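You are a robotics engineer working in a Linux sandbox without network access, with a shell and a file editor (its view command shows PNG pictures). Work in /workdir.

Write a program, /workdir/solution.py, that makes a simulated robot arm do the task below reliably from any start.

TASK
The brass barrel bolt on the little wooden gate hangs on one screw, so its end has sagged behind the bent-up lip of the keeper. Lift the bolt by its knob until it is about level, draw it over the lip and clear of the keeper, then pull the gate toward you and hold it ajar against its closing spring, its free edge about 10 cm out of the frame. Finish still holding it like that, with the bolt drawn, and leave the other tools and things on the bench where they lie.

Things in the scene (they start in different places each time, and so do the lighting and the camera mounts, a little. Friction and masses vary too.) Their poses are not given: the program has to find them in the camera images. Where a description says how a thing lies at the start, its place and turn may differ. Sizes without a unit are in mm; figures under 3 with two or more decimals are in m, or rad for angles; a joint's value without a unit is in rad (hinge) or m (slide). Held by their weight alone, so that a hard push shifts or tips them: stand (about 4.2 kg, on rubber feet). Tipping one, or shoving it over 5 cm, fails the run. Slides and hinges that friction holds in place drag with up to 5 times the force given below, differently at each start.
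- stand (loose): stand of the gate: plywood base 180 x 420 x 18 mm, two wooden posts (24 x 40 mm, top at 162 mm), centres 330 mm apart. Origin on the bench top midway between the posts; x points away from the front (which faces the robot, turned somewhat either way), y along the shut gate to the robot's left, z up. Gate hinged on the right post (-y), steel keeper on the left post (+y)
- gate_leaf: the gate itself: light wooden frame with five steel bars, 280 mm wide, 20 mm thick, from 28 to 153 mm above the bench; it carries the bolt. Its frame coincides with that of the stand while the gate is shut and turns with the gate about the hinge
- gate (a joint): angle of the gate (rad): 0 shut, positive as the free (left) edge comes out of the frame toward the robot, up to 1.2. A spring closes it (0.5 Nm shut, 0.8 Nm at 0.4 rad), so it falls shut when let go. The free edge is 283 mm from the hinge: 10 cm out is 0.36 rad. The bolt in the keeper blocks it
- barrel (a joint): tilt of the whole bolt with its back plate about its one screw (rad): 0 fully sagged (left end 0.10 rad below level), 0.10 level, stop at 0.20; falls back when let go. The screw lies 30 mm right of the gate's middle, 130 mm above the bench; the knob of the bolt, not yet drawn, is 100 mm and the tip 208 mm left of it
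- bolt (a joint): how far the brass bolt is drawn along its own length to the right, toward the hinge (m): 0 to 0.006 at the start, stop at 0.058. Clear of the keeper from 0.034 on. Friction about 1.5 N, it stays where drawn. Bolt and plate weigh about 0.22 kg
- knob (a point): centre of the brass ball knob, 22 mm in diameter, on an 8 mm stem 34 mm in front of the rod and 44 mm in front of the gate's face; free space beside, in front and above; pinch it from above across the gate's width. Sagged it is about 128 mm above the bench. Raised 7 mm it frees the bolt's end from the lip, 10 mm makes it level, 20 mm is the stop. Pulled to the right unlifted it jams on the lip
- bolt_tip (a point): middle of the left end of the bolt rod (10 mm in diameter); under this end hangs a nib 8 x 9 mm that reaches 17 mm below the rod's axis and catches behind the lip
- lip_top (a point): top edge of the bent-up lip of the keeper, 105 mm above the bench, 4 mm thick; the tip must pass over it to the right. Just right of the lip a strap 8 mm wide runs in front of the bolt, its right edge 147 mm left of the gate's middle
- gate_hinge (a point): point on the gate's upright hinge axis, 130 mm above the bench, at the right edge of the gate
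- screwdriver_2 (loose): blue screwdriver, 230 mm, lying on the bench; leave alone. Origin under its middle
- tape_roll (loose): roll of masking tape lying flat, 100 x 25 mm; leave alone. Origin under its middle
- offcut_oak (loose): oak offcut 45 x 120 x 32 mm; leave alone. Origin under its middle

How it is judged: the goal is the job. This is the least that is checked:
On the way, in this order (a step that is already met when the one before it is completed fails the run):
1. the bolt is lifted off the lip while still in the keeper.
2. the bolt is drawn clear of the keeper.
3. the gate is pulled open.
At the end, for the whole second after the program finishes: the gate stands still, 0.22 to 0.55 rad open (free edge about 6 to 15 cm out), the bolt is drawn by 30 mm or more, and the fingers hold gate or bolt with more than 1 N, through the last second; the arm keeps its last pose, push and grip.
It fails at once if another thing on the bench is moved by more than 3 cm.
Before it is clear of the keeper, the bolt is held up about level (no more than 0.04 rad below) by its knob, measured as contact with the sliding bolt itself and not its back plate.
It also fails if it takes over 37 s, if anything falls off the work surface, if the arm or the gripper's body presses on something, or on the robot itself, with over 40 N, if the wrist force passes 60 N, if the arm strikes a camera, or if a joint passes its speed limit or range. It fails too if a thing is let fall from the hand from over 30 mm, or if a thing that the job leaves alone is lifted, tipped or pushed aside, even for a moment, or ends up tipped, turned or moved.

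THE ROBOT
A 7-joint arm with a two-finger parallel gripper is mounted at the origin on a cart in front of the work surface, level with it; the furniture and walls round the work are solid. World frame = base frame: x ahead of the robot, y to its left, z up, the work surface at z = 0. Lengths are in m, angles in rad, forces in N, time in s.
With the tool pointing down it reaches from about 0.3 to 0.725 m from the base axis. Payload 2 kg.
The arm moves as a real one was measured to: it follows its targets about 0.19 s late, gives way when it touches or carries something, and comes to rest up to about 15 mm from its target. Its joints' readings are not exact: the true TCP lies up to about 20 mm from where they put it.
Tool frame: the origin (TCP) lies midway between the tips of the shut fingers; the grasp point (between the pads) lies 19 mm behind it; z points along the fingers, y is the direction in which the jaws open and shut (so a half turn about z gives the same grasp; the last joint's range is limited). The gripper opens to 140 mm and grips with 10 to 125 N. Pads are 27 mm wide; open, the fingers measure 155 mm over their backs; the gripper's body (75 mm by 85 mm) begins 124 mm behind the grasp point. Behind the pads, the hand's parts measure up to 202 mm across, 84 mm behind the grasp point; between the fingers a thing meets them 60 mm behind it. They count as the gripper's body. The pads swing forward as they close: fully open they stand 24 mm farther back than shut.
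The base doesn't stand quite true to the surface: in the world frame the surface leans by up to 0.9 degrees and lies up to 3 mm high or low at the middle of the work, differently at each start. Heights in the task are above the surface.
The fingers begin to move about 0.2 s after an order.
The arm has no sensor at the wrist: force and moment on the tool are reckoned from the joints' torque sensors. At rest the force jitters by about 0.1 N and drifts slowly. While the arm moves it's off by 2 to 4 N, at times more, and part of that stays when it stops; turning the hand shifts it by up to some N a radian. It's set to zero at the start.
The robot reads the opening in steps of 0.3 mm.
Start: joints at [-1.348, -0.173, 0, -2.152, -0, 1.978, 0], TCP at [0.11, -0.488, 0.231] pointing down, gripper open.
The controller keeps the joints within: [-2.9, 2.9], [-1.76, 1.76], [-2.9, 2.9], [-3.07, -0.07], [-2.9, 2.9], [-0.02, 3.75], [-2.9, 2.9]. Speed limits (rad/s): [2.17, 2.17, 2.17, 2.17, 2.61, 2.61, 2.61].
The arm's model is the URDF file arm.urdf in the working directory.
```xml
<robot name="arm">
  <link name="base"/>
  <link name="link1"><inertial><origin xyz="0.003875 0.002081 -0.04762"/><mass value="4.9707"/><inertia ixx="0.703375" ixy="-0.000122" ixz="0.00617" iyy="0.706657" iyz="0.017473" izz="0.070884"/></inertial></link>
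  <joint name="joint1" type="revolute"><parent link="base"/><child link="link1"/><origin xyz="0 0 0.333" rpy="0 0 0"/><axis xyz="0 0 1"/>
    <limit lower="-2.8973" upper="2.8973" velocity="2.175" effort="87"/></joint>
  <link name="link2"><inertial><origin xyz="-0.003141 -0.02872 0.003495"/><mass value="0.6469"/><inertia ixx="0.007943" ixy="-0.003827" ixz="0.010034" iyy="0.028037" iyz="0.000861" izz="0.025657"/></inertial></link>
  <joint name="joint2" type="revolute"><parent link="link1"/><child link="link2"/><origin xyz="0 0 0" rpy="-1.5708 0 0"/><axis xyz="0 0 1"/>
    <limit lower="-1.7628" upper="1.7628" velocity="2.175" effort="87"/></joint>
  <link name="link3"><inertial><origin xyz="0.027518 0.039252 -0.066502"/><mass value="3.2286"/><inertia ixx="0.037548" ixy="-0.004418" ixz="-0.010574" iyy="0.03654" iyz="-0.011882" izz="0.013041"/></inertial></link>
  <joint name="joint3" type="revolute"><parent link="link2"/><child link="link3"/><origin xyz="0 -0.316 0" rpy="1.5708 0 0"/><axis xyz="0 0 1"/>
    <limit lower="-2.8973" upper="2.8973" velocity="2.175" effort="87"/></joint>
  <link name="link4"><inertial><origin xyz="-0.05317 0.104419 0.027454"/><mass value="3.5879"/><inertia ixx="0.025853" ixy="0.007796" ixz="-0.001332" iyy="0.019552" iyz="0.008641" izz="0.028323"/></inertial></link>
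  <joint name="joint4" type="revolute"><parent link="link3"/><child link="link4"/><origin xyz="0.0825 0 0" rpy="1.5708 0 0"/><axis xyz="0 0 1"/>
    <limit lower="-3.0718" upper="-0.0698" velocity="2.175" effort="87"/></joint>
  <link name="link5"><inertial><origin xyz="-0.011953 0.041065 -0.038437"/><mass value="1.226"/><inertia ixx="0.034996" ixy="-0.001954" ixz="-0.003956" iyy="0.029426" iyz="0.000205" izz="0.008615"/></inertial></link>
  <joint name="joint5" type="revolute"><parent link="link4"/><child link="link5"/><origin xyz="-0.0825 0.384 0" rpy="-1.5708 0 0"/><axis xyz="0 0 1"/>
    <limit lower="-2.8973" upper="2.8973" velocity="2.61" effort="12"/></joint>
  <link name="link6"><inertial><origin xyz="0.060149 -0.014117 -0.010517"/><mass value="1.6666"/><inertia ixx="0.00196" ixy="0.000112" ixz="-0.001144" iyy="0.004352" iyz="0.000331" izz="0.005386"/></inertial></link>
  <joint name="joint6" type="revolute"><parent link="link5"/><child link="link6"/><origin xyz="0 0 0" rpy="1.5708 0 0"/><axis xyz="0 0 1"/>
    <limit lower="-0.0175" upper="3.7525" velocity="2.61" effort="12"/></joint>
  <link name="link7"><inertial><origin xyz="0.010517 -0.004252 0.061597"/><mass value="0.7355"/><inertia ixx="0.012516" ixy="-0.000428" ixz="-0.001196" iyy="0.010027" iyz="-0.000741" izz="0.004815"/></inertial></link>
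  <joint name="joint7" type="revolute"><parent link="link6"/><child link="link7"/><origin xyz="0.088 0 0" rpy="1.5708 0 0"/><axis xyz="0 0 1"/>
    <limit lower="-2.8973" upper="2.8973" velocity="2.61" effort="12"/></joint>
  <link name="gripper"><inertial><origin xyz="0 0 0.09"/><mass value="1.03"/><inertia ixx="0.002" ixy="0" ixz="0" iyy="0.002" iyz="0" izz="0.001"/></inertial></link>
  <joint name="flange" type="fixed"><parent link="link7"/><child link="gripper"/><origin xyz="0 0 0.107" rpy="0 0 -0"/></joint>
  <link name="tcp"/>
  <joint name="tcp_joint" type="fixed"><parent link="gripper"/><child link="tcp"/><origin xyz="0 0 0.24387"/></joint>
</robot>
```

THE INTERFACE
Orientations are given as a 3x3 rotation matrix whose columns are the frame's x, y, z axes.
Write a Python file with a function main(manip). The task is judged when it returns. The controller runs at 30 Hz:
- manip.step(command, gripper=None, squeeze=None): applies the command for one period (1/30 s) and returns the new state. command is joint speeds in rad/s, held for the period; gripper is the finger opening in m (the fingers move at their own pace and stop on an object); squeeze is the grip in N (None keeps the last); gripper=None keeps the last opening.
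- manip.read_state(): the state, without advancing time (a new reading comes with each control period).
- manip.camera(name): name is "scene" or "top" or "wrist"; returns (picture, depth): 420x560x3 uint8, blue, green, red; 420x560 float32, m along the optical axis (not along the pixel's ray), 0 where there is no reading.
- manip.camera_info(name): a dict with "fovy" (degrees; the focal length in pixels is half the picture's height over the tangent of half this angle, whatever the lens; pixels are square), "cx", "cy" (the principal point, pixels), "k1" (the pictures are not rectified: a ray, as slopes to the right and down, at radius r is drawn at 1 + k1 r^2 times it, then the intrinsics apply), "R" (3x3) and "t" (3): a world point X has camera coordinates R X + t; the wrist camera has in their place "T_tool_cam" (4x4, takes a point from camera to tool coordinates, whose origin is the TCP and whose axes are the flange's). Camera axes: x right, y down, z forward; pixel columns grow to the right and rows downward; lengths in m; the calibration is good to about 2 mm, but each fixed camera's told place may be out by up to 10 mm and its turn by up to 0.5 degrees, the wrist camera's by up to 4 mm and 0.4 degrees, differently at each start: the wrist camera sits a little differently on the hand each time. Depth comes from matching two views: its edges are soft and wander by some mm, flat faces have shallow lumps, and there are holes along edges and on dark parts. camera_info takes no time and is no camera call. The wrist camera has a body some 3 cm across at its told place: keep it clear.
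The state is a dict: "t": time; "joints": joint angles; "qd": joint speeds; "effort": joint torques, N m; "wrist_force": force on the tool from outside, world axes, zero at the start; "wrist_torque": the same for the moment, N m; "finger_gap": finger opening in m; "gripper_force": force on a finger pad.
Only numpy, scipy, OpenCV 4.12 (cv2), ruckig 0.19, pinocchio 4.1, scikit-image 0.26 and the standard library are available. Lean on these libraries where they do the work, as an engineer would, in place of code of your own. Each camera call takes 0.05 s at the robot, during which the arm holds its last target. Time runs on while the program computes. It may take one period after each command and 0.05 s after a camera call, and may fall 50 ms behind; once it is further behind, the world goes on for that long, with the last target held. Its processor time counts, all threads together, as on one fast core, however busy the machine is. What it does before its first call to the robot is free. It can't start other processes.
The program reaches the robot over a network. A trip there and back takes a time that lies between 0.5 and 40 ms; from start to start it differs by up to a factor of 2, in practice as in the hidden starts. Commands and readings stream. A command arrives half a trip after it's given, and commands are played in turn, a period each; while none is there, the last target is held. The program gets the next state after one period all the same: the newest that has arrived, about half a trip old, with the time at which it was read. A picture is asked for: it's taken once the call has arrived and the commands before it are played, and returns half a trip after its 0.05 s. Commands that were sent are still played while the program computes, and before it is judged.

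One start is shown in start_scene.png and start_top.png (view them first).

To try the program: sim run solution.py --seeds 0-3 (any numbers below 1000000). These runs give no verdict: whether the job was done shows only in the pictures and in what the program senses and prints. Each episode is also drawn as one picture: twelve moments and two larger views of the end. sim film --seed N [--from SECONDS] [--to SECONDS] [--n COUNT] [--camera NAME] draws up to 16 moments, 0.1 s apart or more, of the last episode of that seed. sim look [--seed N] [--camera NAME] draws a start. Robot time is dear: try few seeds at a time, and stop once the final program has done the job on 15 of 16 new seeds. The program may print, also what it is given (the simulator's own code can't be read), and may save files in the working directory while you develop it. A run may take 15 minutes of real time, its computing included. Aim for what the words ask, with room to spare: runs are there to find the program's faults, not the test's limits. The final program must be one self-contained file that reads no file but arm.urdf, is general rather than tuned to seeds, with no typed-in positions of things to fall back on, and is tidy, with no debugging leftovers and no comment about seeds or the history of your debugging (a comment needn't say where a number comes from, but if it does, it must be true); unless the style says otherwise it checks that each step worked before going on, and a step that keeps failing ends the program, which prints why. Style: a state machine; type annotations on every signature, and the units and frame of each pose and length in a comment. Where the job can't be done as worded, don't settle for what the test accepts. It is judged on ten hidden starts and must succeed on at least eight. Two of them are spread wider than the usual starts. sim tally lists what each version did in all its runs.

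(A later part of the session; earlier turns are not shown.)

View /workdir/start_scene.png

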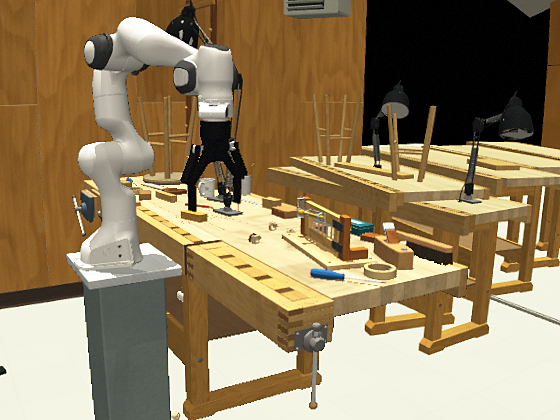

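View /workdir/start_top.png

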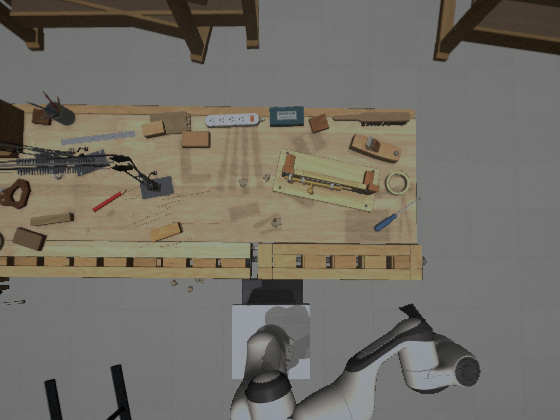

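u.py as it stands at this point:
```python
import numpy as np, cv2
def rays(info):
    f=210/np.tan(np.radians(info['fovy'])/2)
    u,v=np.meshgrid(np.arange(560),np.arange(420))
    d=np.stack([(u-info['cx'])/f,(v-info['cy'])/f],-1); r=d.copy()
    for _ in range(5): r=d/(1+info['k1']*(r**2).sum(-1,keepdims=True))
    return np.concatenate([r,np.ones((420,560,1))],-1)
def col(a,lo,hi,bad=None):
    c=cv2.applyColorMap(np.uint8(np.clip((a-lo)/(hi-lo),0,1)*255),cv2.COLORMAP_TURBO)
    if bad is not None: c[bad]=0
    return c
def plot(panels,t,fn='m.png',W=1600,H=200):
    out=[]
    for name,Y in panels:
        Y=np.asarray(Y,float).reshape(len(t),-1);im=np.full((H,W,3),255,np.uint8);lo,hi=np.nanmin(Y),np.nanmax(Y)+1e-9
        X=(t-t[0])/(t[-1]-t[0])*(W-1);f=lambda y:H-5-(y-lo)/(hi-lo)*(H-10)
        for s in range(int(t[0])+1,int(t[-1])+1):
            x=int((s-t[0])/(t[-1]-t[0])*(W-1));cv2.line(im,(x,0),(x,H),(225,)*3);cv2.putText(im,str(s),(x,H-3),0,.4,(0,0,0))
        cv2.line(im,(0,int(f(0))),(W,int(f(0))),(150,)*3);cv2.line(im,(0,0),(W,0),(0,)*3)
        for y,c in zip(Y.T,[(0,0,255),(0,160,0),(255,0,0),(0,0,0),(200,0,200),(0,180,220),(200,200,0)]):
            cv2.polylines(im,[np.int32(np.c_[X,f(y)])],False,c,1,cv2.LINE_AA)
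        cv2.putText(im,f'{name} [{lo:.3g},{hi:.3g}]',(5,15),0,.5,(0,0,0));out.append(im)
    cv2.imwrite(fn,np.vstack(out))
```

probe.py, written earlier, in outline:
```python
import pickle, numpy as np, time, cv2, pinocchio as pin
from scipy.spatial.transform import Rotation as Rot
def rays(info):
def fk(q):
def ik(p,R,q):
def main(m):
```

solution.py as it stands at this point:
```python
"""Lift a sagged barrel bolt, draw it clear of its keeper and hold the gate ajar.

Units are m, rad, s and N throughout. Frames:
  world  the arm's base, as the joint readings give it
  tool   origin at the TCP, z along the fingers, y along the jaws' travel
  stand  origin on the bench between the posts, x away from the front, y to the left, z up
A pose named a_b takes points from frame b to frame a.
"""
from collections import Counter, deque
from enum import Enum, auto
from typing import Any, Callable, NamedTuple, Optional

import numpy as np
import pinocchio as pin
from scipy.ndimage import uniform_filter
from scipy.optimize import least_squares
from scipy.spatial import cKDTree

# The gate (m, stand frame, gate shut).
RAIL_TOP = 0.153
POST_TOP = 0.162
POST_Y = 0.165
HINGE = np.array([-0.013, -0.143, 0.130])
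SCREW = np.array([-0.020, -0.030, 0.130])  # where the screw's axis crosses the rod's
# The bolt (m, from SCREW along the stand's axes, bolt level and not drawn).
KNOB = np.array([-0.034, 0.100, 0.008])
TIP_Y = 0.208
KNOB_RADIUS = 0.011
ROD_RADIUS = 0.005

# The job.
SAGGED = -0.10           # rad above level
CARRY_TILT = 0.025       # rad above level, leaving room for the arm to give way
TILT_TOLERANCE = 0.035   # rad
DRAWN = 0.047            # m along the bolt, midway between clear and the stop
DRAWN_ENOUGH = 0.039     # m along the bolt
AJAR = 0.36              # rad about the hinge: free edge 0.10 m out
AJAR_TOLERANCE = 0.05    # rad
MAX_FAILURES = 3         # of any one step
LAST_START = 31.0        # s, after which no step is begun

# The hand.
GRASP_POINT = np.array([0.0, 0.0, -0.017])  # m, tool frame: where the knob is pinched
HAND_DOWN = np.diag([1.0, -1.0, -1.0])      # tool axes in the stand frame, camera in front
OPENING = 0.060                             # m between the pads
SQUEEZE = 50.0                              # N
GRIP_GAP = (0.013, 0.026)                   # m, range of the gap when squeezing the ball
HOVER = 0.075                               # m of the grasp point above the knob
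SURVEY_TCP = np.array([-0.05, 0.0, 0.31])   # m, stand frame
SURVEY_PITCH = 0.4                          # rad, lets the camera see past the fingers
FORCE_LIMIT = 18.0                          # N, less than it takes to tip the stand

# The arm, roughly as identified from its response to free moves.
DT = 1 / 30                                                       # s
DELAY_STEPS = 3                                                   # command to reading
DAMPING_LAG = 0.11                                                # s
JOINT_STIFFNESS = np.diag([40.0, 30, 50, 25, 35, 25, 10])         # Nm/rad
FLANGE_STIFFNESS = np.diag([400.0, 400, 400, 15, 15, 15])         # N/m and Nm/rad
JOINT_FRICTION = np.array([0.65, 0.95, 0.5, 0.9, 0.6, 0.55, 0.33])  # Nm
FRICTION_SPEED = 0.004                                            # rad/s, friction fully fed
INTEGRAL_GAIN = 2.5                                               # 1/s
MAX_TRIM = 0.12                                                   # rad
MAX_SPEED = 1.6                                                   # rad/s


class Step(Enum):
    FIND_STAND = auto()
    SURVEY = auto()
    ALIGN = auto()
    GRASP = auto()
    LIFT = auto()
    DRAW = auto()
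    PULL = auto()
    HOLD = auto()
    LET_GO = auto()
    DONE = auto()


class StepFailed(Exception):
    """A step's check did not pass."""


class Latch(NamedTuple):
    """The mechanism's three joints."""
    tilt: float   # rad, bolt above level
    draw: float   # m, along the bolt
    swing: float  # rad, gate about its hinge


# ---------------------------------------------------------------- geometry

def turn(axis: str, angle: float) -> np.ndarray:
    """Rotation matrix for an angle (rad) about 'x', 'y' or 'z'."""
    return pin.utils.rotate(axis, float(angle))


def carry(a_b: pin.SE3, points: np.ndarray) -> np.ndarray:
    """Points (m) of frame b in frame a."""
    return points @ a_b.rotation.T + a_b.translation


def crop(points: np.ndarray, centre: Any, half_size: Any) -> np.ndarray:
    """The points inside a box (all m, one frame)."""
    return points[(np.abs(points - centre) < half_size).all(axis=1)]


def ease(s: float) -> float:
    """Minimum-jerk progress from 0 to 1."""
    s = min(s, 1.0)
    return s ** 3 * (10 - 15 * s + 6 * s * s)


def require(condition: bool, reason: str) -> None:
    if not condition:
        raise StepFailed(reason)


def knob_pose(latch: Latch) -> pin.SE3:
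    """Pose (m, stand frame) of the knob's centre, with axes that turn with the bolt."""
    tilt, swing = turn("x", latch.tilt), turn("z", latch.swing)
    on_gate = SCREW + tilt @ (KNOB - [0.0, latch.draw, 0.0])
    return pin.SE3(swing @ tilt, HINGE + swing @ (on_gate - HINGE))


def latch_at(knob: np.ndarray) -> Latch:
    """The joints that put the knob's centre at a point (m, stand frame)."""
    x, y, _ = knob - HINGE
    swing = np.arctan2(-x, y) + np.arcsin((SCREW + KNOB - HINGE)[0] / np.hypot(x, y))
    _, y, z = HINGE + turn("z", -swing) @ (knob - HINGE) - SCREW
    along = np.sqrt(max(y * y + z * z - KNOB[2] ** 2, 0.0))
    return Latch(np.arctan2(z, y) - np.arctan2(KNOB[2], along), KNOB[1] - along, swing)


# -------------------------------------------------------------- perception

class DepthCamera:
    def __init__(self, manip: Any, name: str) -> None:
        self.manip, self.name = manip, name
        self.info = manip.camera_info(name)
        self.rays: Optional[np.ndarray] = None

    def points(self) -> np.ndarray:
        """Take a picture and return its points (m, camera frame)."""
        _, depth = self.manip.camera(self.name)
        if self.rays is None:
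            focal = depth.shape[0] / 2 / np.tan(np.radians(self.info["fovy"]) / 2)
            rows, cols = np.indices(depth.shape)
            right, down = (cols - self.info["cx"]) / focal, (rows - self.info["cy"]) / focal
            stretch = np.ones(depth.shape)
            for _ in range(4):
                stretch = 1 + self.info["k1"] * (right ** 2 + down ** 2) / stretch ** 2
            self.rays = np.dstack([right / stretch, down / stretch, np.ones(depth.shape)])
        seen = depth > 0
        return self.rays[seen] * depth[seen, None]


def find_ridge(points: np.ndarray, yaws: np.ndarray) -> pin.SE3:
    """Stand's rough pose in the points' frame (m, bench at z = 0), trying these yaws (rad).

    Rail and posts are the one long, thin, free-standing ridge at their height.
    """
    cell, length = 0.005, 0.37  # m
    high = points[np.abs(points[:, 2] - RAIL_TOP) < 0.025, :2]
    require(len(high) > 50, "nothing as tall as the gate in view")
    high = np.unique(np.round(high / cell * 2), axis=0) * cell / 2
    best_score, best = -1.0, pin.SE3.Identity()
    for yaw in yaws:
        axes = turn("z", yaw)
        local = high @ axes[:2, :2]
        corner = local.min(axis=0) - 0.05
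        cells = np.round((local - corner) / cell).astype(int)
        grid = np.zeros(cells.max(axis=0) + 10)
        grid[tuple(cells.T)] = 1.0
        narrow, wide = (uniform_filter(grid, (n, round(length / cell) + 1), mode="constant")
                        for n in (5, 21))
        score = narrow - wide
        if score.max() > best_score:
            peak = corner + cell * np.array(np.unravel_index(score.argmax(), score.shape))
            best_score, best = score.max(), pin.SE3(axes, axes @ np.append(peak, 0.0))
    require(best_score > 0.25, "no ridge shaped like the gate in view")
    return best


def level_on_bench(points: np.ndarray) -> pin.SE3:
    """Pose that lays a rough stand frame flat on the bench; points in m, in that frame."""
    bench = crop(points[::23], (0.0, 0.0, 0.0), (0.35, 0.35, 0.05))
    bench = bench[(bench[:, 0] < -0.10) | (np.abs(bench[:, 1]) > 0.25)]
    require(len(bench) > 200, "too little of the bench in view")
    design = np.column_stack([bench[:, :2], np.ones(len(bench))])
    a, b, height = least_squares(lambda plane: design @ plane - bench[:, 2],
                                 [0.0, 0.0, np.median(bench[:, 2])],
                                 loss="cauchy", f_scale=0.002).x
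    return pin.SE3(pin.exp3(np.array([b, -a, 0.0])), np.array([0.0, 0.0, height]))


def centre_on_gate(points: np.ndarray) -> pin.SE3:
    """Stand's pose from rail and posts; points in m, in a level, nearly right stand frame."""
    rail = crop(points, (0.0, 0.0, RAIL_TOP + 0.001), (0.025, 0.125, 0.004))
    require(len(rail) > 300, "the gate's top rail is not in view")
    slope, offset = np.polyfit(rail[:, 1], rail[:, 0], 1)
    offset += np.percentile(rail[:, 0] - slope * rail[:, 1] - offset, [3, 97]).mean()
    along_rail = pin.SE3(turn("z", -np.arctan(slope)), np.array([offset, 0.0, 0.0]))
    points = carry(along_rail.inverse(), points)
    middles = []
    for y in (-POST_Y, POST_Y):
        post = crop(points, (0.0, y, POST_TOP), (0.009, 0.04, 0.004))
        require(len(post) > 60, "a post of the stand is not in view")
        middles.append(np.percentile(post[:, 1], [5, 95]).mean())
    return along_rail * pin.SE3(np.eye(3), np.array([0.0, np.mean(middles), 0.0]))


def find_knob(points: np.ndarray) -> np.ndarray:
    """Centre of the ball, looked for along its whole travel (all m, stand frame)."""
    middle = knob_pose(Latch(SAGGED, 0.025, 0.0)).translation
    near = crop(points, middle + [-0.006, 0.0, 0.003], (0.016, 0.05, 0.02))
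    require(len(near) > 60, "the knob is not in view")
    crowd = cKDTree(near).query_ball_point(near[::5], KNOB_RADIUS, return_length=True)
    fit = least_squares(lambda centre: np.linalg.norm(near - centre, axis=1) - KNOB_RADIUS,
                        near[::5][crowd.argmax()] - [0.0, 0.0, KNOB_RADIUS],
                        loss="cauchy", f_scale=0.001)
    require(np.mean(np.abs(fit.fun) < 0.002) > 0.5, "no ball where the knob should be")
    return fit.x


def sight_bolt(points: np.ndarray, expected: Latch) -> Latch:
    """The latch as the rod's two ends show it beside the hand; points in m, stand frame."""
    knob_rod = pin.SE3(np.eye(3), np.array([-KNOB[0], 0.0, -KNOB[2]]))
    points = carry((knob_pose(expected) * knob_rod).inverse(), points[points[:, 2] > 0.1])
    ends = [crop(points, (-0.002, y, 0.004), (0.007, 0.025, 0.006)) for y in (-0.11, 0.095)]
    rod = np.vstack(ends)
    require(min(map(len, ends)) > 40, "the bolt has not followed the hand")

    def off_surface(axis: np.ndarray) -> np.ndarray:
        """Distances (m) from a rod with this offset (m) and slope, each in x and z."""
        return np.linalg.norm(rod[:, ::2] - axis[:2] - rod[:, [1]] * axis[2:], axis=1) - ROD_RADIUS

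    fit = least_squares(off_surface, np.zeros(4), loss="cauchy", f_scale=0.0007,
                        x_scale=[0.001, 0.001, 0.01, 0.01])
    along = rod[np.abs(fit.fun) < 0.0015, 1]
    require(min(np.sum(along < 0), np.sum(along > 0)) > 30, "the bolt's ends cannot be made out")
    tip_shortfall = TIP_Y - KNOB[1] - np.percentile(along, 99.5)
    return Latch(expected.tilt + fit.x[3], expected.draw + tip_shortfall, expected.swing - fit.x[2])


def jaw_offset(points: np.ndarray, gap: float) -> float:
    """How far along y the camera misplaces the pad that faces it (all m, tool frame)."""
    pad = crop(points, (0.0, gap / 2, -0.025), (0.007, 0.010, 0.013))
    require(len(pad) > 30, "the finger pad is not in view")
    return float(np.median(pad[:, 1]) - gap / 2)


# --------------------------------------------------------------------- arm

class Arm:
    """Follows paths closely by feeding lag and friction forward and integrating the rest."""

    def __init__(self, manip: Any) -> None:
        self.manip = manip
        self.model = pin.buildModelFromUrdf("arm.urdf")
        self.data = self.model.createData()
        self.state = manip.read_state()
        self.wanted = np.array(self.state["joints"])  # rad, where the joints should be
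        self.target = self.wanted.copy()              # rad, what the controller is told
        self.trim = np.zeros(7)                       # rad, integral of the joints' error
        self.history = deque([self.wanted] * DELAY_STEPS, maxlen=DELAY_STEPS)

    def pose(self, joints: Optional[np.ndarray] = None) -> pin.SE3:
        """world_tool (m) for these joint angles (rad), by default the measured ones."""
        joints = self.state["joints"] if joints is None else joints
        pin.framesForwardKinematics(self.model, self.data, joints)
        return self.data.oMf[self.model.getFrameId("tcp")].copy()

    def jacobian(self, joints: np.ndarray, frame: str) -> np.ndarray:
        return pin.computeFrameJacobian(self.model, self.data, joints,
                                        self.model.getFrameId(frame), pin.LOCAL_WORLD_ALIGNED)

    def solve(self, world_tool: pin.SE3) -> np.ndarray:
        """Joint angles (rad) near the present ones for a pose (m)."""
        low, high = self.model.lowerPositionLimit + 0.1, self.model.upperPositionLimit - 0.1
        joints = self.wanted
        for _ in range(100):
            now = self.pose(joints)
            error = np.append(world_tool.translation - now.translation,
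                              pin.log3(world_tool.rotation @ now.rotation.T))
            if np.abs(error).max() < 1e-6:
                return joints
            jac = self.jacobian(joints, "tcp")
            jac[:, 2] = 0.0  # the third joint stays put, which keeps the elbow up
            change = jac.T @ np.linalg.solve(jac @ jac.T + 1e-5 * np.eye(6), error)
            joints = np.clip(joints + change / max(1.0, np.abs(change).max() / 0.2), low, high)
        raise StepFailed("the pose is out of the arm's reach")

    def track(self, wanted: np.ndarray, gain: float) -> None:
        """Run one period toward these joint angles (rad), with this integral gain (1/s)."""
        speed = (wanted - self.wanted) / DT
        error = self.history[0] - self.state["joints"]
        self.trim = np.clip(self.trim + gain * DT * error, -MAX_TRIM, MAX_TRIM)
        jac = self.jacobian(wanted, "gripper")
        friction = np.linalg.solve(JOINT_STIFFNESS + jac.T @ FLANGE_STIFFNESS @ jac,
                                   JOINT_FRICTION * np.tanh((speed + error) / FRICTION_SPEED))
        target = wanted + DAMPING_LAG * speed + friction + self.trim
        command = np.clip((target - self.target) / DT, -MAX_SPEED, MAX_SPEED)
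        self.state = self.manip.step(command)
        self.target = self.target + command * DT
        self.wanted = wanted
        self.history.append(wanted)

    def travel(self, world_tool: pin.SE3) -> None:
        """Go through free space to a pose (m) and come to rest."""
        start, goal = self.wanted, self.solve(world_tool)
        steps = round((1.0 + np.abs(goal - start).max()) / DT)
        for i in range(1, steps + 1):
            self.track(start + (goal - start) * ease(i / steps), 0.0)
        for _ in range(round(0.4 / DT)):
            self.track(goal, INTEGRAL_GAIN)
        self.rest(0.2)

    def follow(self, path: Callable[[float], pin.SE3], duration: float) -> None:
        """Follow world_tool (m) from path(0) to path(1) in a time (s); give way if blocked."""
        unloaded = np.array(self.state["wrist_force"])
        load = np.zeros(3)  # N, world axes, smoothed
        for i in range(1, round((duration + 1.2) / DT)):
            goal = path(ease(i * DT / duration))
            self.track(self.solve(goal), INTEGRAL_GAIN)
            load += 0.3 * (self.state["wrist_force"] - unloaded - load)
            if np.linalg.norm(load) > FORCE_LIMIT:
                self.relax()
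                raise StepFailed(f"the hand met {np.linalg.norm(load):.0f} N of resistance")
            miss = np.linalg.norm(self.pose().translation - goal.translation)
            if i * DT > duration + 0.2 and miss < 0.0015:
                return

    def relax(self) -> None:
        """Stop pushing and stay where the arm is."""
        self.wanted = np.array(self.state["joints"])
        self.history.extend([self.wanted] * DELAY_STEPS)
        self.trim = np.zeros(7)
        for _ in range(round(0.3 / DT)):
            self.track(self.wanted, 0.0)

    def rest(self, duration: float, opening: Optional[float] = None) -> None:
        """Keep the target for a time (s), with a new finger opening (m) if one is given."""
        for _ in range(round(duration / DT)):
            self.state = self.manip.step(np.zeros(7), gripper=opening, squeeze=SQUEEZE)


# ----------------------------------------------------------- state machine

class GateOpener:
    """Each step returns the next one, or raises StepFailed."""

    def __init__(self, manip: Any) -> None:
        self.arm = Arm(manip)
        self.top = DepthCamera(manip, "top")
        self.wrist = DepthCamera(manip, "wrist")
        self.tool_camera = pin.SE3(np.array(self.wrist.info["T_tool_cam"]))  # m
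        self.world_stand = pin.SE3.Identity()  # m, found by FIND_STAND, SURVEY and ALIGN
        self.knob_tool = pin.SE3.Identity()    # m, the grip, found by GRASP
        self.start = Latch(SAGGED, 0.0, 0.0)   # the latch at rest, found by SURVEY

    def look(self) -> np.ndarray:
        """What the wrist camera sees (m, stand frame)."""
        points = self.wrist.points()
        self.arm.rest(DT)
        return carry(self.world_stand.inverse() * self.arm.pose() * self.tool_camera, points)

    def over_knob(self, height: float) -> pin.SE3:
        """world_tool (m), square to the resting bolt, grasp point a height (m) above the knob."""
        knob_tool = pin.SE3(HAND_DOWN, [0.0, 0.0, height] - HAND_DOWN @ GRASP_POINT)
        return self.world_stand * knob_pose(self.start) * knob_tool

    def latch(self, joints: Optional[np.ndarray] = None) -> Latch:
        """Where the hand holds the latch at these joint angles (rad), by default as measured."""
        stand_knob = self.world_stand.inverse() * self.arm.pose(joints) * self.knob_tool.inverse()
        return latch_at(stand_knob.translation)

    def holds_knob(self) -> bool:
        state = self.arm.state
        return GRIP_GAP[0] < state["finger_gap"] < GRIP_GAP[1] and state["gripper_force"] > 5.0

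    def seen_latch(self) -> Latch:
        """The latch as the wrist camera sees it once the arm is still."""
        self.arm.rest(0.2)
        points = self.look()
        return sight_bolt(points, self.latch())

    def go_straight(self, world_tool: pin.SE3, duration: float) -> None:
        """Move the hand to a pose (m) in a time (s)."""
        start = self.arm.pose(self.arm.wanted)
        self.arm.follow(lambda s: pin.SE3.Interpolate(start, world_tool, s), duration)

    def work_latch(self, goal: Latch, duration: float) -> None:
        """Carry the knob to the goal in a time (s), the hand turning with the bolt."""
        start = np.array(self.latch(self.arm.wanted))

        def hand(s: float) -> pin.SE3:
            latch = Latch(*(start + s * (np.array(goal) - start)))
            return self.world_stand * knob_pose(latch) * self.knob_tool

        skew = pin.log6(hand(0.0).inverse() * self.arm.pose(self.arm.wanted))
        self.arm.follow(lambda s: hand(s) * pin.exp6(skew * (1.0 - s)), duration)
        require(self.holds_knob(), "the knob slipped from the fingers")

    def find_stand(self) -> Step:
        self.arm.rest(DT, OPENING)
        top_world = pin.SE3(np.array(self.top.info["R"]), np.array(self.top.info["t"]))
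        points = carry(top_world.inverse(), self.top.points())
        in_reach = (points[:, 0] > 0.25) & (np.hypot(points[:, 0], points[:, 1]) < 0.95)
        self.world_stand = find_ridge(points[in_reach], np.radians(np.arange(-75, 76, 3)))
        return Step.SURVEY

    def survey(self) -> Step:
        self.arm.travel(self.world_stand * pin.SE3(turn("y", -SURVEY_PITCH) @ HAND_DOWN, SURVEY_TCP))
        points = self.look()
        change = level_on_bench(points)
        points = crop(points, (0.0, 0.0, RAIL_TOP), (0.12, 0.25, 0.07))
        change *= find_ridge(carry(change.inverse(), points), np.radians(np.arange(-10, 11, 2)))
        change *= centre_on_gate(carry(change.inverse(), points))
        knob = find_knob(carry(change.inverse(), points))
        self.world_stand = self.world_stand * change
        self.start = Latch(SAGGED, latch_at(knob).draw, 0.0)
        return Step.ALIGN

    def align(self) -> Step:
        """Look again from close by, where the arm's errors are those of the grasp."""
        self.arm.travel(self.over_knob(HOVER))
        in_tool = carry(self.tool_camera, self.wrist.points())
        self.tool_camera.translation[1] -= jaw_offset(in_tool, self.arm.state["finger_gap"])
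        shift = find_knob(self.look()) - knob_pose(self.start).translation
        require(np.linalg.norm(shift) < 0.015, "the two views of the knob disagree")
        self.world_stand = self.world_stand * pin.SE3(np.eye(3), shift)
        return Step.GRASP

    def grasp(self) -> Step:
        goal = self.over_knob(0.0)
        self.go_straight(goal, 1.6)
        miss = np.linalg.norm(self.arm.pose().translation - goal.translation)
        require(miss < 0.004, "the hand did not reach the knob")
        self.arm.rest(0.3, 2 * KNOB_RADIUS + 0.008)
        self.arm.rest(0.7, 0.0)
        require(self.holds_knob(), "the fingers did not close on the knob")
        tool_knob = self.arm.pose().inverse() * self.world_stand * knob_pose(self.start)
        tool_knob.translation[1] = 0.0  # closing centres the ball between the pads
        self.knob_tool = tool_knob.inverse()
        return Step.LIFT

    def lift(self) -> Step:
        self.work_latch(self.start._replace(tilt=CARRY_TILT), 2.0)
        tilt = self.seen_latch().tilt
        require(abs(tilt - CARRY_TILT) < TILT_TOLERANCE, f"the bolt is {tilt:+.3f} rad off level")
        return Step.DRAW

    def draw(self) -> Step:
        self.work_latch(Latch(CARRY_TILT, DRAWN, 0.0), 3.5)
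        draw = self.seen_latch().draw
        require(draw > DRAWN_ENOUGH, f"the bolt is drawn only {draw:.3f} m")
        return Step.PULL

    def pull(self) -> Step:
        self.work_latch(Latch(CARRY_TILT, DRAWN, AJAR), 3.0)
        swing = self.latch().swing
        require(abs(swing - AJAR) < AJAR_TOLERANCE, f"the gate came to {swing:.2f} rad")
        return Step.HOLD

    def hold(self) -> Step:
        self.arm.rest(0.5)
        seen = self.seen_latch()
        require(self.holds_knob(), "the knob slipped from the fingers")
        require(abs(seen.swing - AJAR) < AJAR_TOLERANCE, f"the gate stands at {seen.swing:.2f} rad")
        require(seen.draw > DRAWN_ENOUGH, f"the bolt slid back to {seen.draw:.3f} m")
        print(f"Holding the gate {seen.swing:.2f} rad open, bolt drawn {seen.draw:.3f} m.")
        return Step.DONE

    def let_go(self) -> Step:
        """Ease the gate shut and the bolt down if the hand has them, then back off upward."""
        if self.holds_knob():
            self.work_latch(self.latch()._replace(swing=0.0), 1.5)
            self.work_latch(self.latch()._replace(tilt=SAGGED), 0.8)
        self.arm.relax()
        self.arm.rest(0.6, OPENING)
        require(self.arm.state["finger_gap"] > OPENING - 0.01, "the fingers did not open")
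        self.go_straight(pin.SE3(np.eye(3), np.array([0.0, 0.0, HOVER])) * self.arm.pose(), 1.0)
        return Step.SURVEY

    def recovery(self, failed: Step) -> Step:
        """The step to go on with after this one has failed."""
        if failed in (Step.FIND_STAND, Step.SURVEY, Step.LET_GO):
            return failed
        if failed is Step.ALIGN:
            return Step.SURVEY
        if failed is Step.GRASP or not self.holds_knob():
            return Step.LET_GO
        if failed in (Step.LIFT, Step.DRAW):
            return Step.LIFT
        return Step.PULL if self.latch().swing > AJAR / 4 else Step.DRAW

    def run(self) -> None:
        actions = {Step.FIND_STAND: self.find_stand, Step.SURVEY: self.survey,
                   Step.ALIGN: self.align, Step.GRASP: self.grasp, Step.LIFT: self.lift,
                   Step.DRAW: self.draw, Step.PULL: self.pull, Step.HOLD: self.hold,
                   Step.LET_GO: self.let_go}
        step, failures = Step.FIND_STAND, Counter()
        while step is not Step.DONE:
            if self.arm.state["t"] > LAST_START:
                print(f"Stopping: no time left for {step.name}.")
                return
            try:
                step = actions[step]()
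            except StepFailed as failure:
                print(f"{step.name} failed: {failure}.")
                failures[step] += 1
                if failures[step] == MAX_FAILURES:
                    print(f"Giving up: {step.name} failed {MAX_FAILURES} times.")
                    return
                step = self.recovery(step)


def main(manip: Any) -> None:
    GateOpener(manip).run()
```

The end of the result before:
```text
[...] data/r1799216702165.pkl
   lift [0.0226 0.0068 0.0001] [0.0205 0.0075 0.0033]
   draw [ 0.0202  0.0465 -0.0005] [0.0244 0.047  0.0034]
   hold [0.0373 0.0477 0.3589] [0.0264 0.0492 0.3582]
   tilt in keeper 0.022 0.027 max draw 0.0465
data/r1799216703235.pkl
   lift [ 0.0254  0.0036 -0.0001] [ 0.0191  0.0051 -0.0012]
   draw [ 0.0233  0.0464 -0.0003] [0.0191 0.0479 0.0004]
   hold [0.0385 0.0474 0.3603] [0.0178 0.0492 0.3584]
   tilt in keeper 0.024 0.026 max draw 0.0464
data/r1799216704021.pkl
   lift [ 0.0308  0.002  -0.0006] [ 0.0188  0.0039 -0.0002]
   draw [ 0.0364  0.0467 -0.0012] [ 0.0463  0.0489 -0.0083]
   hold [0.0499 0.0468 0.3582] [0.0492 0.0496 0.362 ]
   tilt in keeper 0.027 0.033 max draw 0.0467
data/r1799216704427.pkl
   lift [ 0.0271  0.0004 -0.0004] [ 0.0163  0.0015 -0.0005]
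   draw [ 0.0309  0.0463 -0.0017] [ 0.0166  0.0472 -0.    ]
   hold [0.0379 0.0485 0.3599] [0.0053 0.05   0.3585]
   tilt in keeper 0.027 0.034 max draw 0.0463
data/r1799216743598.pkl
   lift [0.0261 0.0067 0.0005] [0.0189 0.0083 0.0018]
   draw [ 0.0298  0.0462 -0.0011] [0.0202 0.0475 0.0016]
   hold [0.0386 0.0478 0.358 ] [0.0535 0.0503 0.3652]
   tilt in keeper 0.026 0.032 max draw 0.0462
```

```bash
cd /workdir; cat > marg.py <<'E'
from u import *
import pickle,sys,glob,solution as S,pinocchio as pin,collections
from probe import fk
R=collections.defaultdict(list)
def req(c,r):
    l=sys._getframe(1).f_locals
    v={'no ridge':lambda:l['best_score'],'nothing':lambda:len(l['high']),'too little':lambda:len(l['bench']),"the gate's top":lambda:len(l['rail']),'a post':lambda:len(l['post']),'the knob is':lambda:len(l['near']),'no ball':lambda:np.mean(abs(l['fit'].fun)<.002),'the bolt has':lambda:min(map(len,l['ends'])),"the bolt's":lambda:min((l['along']<0).sum(),(l['along']>0).sum()),'the finger':lambda:len(l['pad'])}
    for k in v:
        if r.startswith(k): R[step,r].append(v[k]())
S.require=req
for f in glob.glob('data/r*')+glob.glob('old/r*'):
    L,I=pickle.load(open(f,'rb'))
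    for i in I:
        step=i['step'];C=(rays(i['info'])*i['z'][...,None])[i['z']>0]
        if i['cam']=='top':
            P=(C-i['info']['t'])@i['info']['R'];P=P[(P[:,0]>.25)&(np.hypot(P[:,0],P[:,1])<.95)];W=S.find_ridge(P,np.radians(np.arange(-75,76,3)))
            R['top','rail z'].append(np.median(S.crop(S.carry(W.inverse(),P),(0,0,.15),(.008,.13,.05))[:,2]));continue
        T=pin.SE3(i['ws']).inverse()*fk(i['st']['joints']);P=S.carry(T*pin.SE3(i['tc']),C)
        if step=='survey':
            c=S.level_on_bench(P);P=S.crop(P,(0,0,.153),(.12,.25,.07));c*=S.find_ridge(S.carry(c.inverse(),P),np.radians(np.arange(-10,11,2)));c*=S.centre_on_gate(S.carry(c.inverse(),P));P=S.carry(c.inverse(),P);k=S.find_knob(P);R['k','x'].append(k[0]);R['k','z'].append(k[2])
            R['wrist','rail z'].append(np.median(S.crop(P,(0,0,.15),(.007,.12,.02))[:,2]))
            for y in(-.165,.165):R['wrist','post z'].append(np.median(S.crop(P,(0,y,.16),(.007,.015,.02))[:,2]))
        elif step=='align': S.jaw_offset(S.carry(pin.SE3(i['tc']),C),.06);S.find_knob(P)
        else: S.sight_bolt(P,S.latch_at((T*pin.SE3(i['kt']).inverse()).translation))
for k,v in R.items(): print(k,np.round(min(v),4),np.round(max(v),4))
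E
python3 marg.py
cat > fault.txt <<'E'

_g=GateOpener.grasp;_l=GateOpener.lift;_n=Counter()
def g(self):
    _n['g']+=1
    if MODE=='miss' and _n['g']==1: self.world_stand=self.world_stand*pin.SE3(np.eye(3),np.array([-.032,0,0]))
    return _g(self)
def l(self):
    global CARRY_TILT
    _n['l']+=1
    CARRY_TILT=-.1 if MODE=='jam' and _n['l']==1 else .025
    return _l(self)
GateOpener.grasp=g;GateOpener.lift=l
E
for m in miss jam; do (cat solution.py hook.txt fault.txt; echo "MODE='$m'") > dev_$m.py; sim run dev_$m.py --seeds 9 | sed 's/array//g'; done
```

```text
('find_stand', 'nothing as tall as the gate in view') 484 644
('find_stand', 'no ridge shaped like the gate in view') 0.4877 0.6056
('top', 'rail z') 0.142 0.1564
('survey', 'too little of the bench in view') 2069 2342
('survey', 'nothing as tall as the gate in view') 13965 15023
('survey', 'no ridge shaped like the gate in view') 0.5808 0.6083
('survey', "the gate's top rail is not in view") 4082 4593
('survey', 'a post of the stand is not in view') 651 809
('survey', 'the knob is not in view') 404 450
('survey', 'no ball where the knob should be') 0.9574 0.9813
('k', 'x') -0.0549 -0.0541
('k', 'z') 0.1282 0.1291
('wrist', 'rail z') 0.1528 0.1535
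('wrist', 'post z') 0.1616 0.1627
('align', 'the finger pad is not in view') 189 355
('align', 'the knob is not in view') 667 736
('align', 'no ball where the knob should be') 0.9655 0.9858
('lift', 'the bolt has not followed the hand') 272 780
('lift', "the bolt's ends cannot be made out") 243 737
('draw', 'the bolt has not followed the hand') 272 700
('draw', "the bolt's ends cannot be made out") 249 676
('hold', 'the bolt has not followed the hand') 318 758
('hold', "the bolt's ends cannot be made out") 295 707
seed 9: ran (30.67 s, 0.05 s of it while the program computed)
  peaks (forces smoothed over 0.04 s; joint_speed as a share of its limit): {'wrist_N': 7.84, 'joint_speed': 0.48}
  printed:
    find_stand 0.0 (([ 0.643, -0.053,  0.   ]), ([ 0.   , -0.   ,  0.209]), 0.0) [ 0. -0.  0.]
    survey 3.0 (([ 0.641, -0.064,  0.008]), ([-0.018, -0.006,  0.192]), np.float64(0.0041)) [-2.3  3.7 -1.5]
    align 5.1 (([ 0.641, -0.064,  0.008]), ([-0.018, -0.006,  0.192]), np.float64(0.0041)) [-2.1  3.6 -0.8]
    grasp 8.0 (([-0.2698,  0.0045, -0.0063]), 0.0, 0) [-2.5  2.  -1.6]
    GRASP failed: the fingers did not close on the knob.
    let_go 10.9 (([ 0.4686, -0.0083, -0.006 ]), 0.0601, 0) [-2.2  2.6 -1.3]
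    survey 13.0 (([ 0.641, -0.067,  0.008]), ([-0.018, -0.005,  0.194]), np.float64(0.0054)) [-1.9  1.1  1.4]
    align 15.2 (([ 0.641, -0.063,  0.008]), ([-0.018, -0.005,  0.194]), np.float64(0.0054)) [-1.6  3.9 -1.3]
    grasp 18.0 (([-0.1  ,  0.005,  0.   ]), 0.018, 50) [-3.1  1.6 -2.2]
    lift 20.5 (([0.0206, 0.0062, 0.0042]), 0.018, 49) [-0.9  2.8 -5.2]
    draw 24.5 (([0.0152, 0.0461, 0.0035]), 0.018, 49) [-3.4  6.7 -5. ]
    pull 28.6 (([0.0237, 0.046 , 0.3553]), 0.018, 49) [ 2.   3.7 -5.7]
    Holding the gate 0.35 rad open, bolt drawn 0.048 m.
    hold 29.4 (([0.0237, 0.046 , 0.3558]), 0.018, 49) [ 2.1  3.8 -5.8]
    data/r1799217526956.pkl
seed 9 drawn, picture: /workdir/pics/film_11_9.png
1 run
seed 9: ran (25.82 s)
  peaks (forces smoothed over 0.04 s; joint_speed as a share of its limit): {'wrist_N': 18.56, 'joint_speed': 0.48}
  printed:
    find_stand 0.0 (([ 0.643, -0.053,  0.   ]), ([ 0.   , -0.   ,  0.209]), 0.0) [ 0. -0.  0.]
    survey 2.9 (([ 0.641, -0.064,  0.008]), ([-0.018, -0.006,  0.193]), np.float64(0.0042)) [-2.4  3.9 -1.6]
    align 5.1 (([ 0.641, -0.064,  0.008]), ([-0.018, -0.006,  0.193]), np.float64(0.0042)) [-2.2  3.5 -0.6]
    grasp 7.9 (([-0.1   ,  0.0038,  0.    ]), 0.018, 49) [-2.4  1.6 -2.6]
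    lift 10.4 (([-0.1   ,  0.0038,  0.    ]), 0.018, 49) [-2.5  2.  -2.5]
    draw 12.6 (([-0.1114,  0.0118,  0.0046]), 0.018, 50) [-2.2  0.2 -0.7]
    DRAW failed: the hand met 18 N of resistance.
    lift 16.1 (([0.016 , 0.0072, 0.0038]), 0.018, 50) [-2.2 -6.8 -5.8]
    draw 20.5 (([0.0217, 0.0459, 0.004 ]), 0.018, 50) [-4.8  5.9 -4.5]
    pull 23.7 (([0.023 , 0.0469, 0.356 ]), 0.018, 50) [ 2.1  3.7 -6.6]
    Holding the gate 0.35 rad open, bolt drawn 0.048 m.
    hold 24.5 (([0.0228, 0.0468, 0.3561]), 0.018, 50) [ 2.2  3.7 -6.5]
    data/r1799217583818.pkl
seed 9 drawn, picture: /workdir/pics/film_12_9.png
1 run
```

```bash
cd /workdir; python3 - <<'E'
s=open('solution.py').read()
def rep(a,b):
    global s
    assert a in s,a
    s=s.replace(a,b)
rep('''        in_reach = (points[:, 0] > 0.25) & (np.hypot(points[:, 0], points[:, 1]) < 0.95)
        self.world_stand = find_ridge(points[in_reach], np.radians(np.arange(-75, 76, 3)))
''','''        ahead = points[(points[:, 0] > 0.25) & (np.hypot(points[:, 0], points[:, 1]) < 0.95)]
        bench_heights = ahead[np.abs(ahead[:, 2]) < 0.05, 2]
        require(len(bench_heights) > 1000, "the bench is not in view")
        ahead[:, 2] -= np.median(bench_heights)
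        self.world_stand = find_ridge(ahead, np.radians(np.arange(-75, 76, 3)))
''')
rep('''self.top.info["t"]))
        points = carry(top_world.inverse(), self.top.points())
''','''self.top.info["t"]))  # m
        points = carry(top_world.inverse(), self.top.points())  # m, world frame
''')
rep('''rad off level")
''','''rad off level")
        print(f"Bolt lifted to {tilt:+.3f} rad from level.")
''')
rep('''        draw = self.seen_latch().draw
        require(draw > DRAWN_ENOUGH, f"the bolt is drawn only {draw:.3f} m")
''','''        seen = self.seen_latch()
        require(seen.draw > DRAWN_ENOUGH, f"the bolt is drawn only {seen.draw:.3f} m")
        print(f"Bolt drawn {seen.draw:.3f} m, at {seen.tilt:+.3f} rad from level.")
''')
rep("change = level_on_bench(points)\n","change = level_on_bench(points)  # m, the refined stand frame in the rough one\n")
rep("knob = find_knob(carry(change.inverse(), points))\n","knob = find_knob(carry(change.inverse(), points))  # m, stand frame\n")
rep("- knob_pose(self.start).translation\n","- knob_pose(self.start).translation  # m, stand frame\n")
rep("goal = self.over_knob(0.0)\n","goal = self.over_knob(0.0)  # m, world_tool\n")
rep("        skew = pin.log6","        # The hand starts a little off the path (m and rad, tool frame) and blends into it.\n        skew = pin.log6")
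open('solution.py','w').write(s)
E
sim run solution.py --seeds 100-115
```

```text
seed 100: ran (19.87 s)
  peaks (forces smoothed over 0.04 s; joint_speed as a share of its limit): {'wrist_N': 5.35, 'joint_speed': 0.48}
  printed:
    Bolt lifted to +0.020 rad from level.
    Bolt drawn 0.047 m, at +0.022 rad from level.
    Holding the gate 0.36 rad open, bolt drawn 0.049 m.
seed 101: ran (20.34 s)
  peaks (forces smoothed over 0.04 s; joint_speed as a share of its limit): {'wrist_N': 4.57, 'joint_speed': 0.53}
  printed:
    Bolt lifted to +0.023 rad from level.
    Bolt drawn 0.047 m, at +0.022 rad from level.
    Holding the gate 0.36 rad open, bolt drawn 0.049 m.
seed 102: ran (20.6 s)
  peaks (forces smoothed over 0.04 s; joint_speed as a share of its limit): {'wrist_N': 5.5, 'joint_speed': 0.54}
  printed:
    Bolt lifted to +0.019 rad from level.
    Bolt drawn 0.048 m, at +0.016 rad from level.
    Holding the gate 0.36 rad open, bolt drawn 0.050 m.
seed 103: ran (19.7 s)
  peaks (forces smoothed over 0.04 s; joint_speed as a share of its limit): {'wrist_N': 5.95, 'joint_speed': 0.47}
  printed:
    Bolt lifted to +0.020 rad from level.
    Bolt drawn 0.048 m, at +0.029 rad from level.
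    Holding the gate 0.36 rad open, bolt drawn 0.049 m.
seed 104: ran (20.47 s)
  peaks (forces smoothed over 0.04 s; joint_speed as a share of its limit): {'wrist_N': 5.61, 'joint_speed': 0.56}
  printed:
    Bolt lifted to +0.014 rad from level.
    Bolt drawn 0.048 m, at +0.054 rad from level.
    Holding the gate 0.36 rad open, bolt drawn 0.049 m.
seed 105: ran (21.03 s)
  peaks (forces smoothed over 0.04 s; joint_speed as a share of its limit): {'wrist_N': 7.05, 'joint_speed': 0.53}
  printed:
    Bolt lifted to +0.021 rad from level.
    Bolt drawn 0.047 m, at +0.024 rad from level.
    Holding the gate 0.35 rad open, bolt drawn 0.050 m.
seed 106: ran (19.81 s)
  peaks (forces smoothed over 0.04 s; joint_speed as a share of its limit): {'wrist_N': 5.8, 'joint_speed': 0.48}
  printed:
    Bolt lifted to +0.023 rad from level.
    Bolt drawn 0.048 m, at +0.022 rad from level.
    Holding the gate 0.36 rad open, bolt drawn 0.049 m.
seed 107: ran (21.53 s)
  peaks (forces smoothed over 0.04 s; joint_speed as a share of its limit): {'wrist_N': 10.52, 'joint_speed': 0.46}
  printed:
    Bolt lifted to +0.026 rad from level.
    Bolt drawn 0.047 m, at +0.036 rad from level.
    Holding the gate 0.35 rad open, bolt drawn 0.048 m.
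seed 108: ran (20.67 s)
  peaks (forces smoothed over 0.04 s; joint_speed as a share of its limit): {'wrist_N': 8.93, 'joint_speed': 0.48}
  printed:
    Bolt lifted to +0.019 rad from level.
    Bolt drawn 0.046 m, at +0.030 rad from level.
    Holding the gate 0.36 rad open, bolt drawn 0.050 m.
seed 109: ran (21.07 s)
  peaks (forces smoothed over 0.04 s; joint_speed as a share of its limit): {'wrist_N': 5.52, 'joint_speed': 0.53}
  printed:
    Bolt lifted to +0.022 rad from level.
    Bolt drawn 0.048 m, at +0.022 rad from level.
    Holding the gate 0.35 rad open, bolt drawn 0.050 m.
seed 110: ran (20.01 s)
  peaks (forces smoothed over 0.04 s; joint_speed as a share of its limit): {'wrist_N': 8.86, 'joint_speed': 0.51}
  printed:
    Bolt lifted to +0.018 rad from level.
    Bolt drawn 0.047 m, at +0.031 rad from level.
    Holding the gate 0.36 rad open, bolt drawn 0.050 m.
seed 111: ran (21.71 s)
  peaks (forces smoothed over 0.04 s; joint_speed as a share of its limit): {'wrist_N': 10.08, 'joint_speed': 0.48}
  printed:
    Bolt lifted to +0.021 rad from level.
    Bolt drawn 0.045 m, at +0.034 rad from level.
    Holding the gate 0.36 rad open, bolt drawn 0.050 m.
seed 112: ran (20.24 s)
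  peaks (forces smoothed over 0.04 s; joint_speed as a share of its limit): {'wrist_N': 4.15, 'joint_speed': 0.53}
  printed:
    Bolt lifted to +0.022 rad from level.
    Bolt drawn 0.048 m, at +0.020 rad from level.
    Holding the gate 0.35 rad open, bolt drawn 0.049 m.
seed 113: ran (20.37 s)
  peaks (forces smoothed over 0.04 s; joint_speed as a share of its limit): {'wrist_N': 7.91, 'joint_speed': 0.42}
  printed:
    Bolt lifted to +0.019 rad from level.
    Bolt drawn 0.047 m, at +0.025 rad from level.
    Holding the gate 0.35 rad open, bolt drawn 0.049 m.
seed 114: ran (20.2 s)
  peaks (forces smoothed over 0.04 s; joint_speed as a share of its limit): {'wrist_N': 7.7, 'joint_speed': 0.43}
  printed:
    Bolt lifted to +0.026 rad from level.
    Bolt drawn 0.048 m, at +0.029 rad from level.
    Holding the gate 0.36 rad open, bolt drawn 0.048 m.
seed 115: ran (20.2 s)
  peaks (forces smoothed over 0.04 s; joint_speed as a share of its limit): {'wrist_N': 7.06, 'joint_speed': 0.53}
  printed:
    Bolt lifted to +0.018 rad from level.
    Bolt drawn 0.047 m, at +0.019 rad from level.
    Holding the gate 0.36 rad open, bolt drawn 0.048 m.
seed 100 drawn, picture: /workdir/pics/film_28_100.png
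seed 101 drawn, picture: /workdir/pics/film_28_101.png
seed 102 drawn, picture: /workdir/pics/film_28_102.png
seed 103 drawn, picture: /workdir/pics/film_28_103.png
seed 104 drawn, picture: /workdir/pics/film_28_104.png
seed 105 drawn, picture: /workdir/pics/film_28_105.png
seed 106 drawn, picture: /workdir/pics/film_28_106.png
seed 107 drawn, picture: /workdir/pics/film_28_107.png
seed 108 drawn, picture: /workdir/pics/film_28_108.png
seed 109 drawn, picture: /workdir/pics/film_28_109.png
seed 110 drawn, picture: /workdir/pics/film_28_110.png
seed 111 drawn, picture: /workdir/pics/film_28_111.png
seed 112 drawn, picture: /workdir/pics/film_28_112.png
seed 113 drawn, picture: /workdir/pics/film_28_113.png
seed 114 drawn, picture: /workdir/pics/film_28_114.png
seed 115 drawn, picture: /workdir/pics/film_28_115.png
16 run
```

```bash
cd /workdir; for s in $(seq 100 115); do sim look --seed $s --camera top; done | awk '{print $2}' > looks.txt
python3 -c "
import cv2,numpy as np
L=open('looks.txt').read().split();T=[]
for s,l in zip(range(100,116),L):
    f=cv2.imread(f'pics/film_28_{s}.png')[675:];a=cv2.imread(l);b=cv2.resize(f[:,600:],(560,420))
    T.append(np.hstack([a[95:285,120:440],b[95:285,120:440],cv2.resize(f[:,:600],(253,190),interpolation=cv2.INTER_AREA)]))
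cv2.imwrite('m.png',np.vstack([np.hstack(T[i:i+2]) for i in range(0,16,2)]))"; sim tally; grep -n -i 'seed\|pickle\|debug' solution.py
```

View /workdir/m.png

```text
version 1, grab.py: 1 runs, on seeds 1; peak wrist force 0 N, highest fall 0 mm, largest shift of a thing to be left alone 0 mm
version 2, probe.py: 2 runs, on seeds 1-2; peak wrist force 1 N, highest fall 0 mm, largest shift of a thing to be left alone 0 mm
version 3, dev.py: 2 runs, on seeds 1-2; peak wrist force 10 N, highest fall 0 mm, largest shift of a thing to be left alone 0 mm
version 4, dev.py: 5 runs, on seeds 4-8; peak wrist force 7 N, highest fall 0 mm, largest shift of a thing to be left alone 0 mm
version 5, dev_miss.py: 1 runs, on seeds 9; peak wrist force 8 N, highest fall 0 mm, largest shift of a thing to be left alone 0 mm
version 6, dev_jam.py: 1 runs, on seeds 9; peak wrist force 19 N, highest fall 0 mm, largest shift of a thing to be left alone 0 mm
version 7, solution.py as it stands: 16 runs, on seeds 100-115; peak wrist force 10 N, highest fall 0 mm, largest shift of a thing to be left alone 0 mm
```

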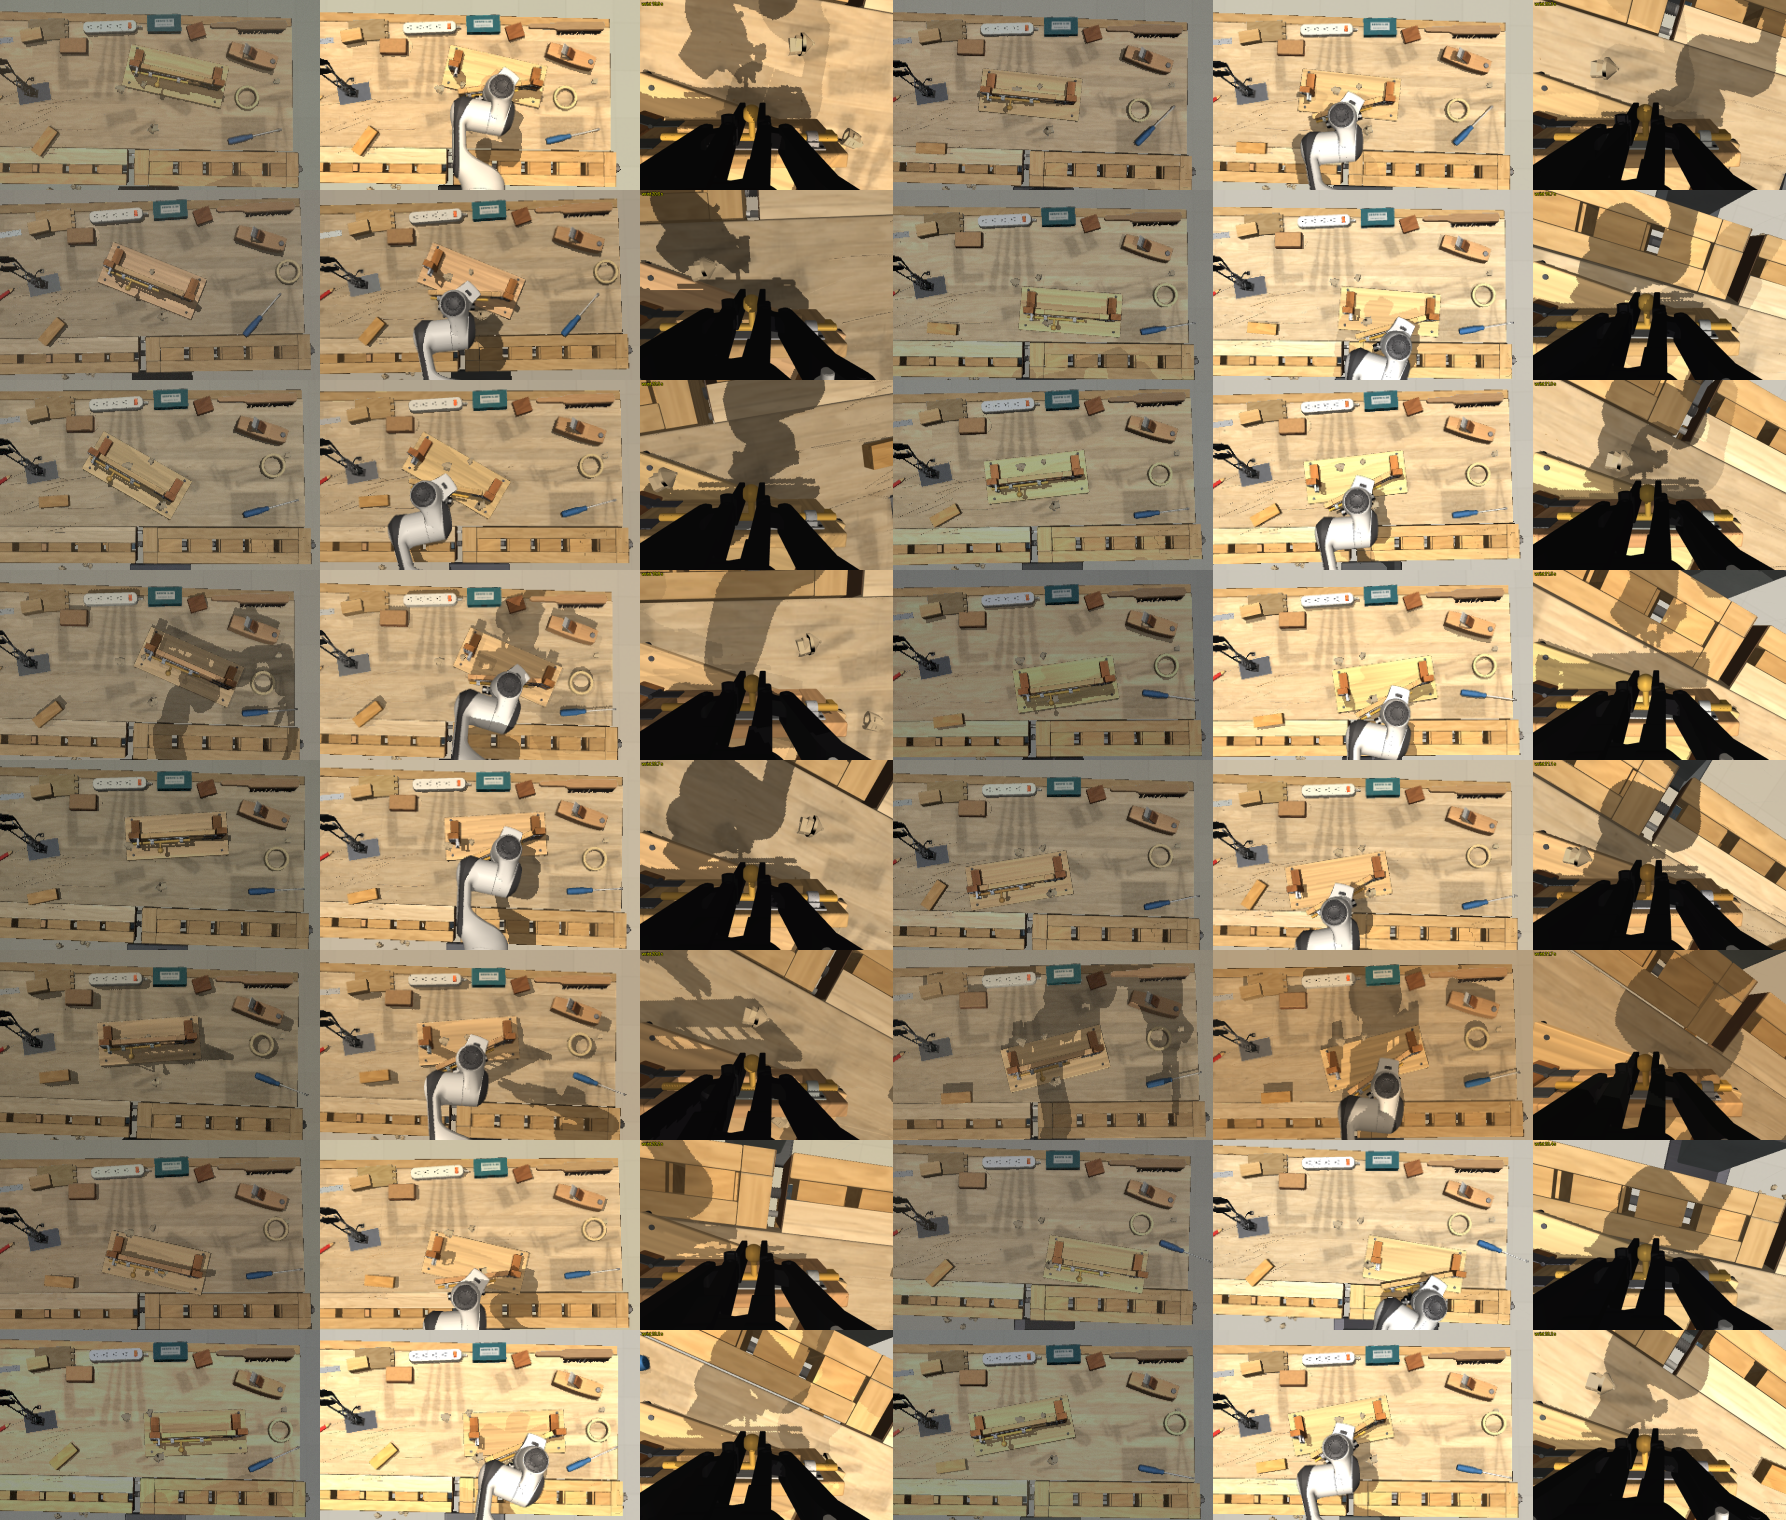

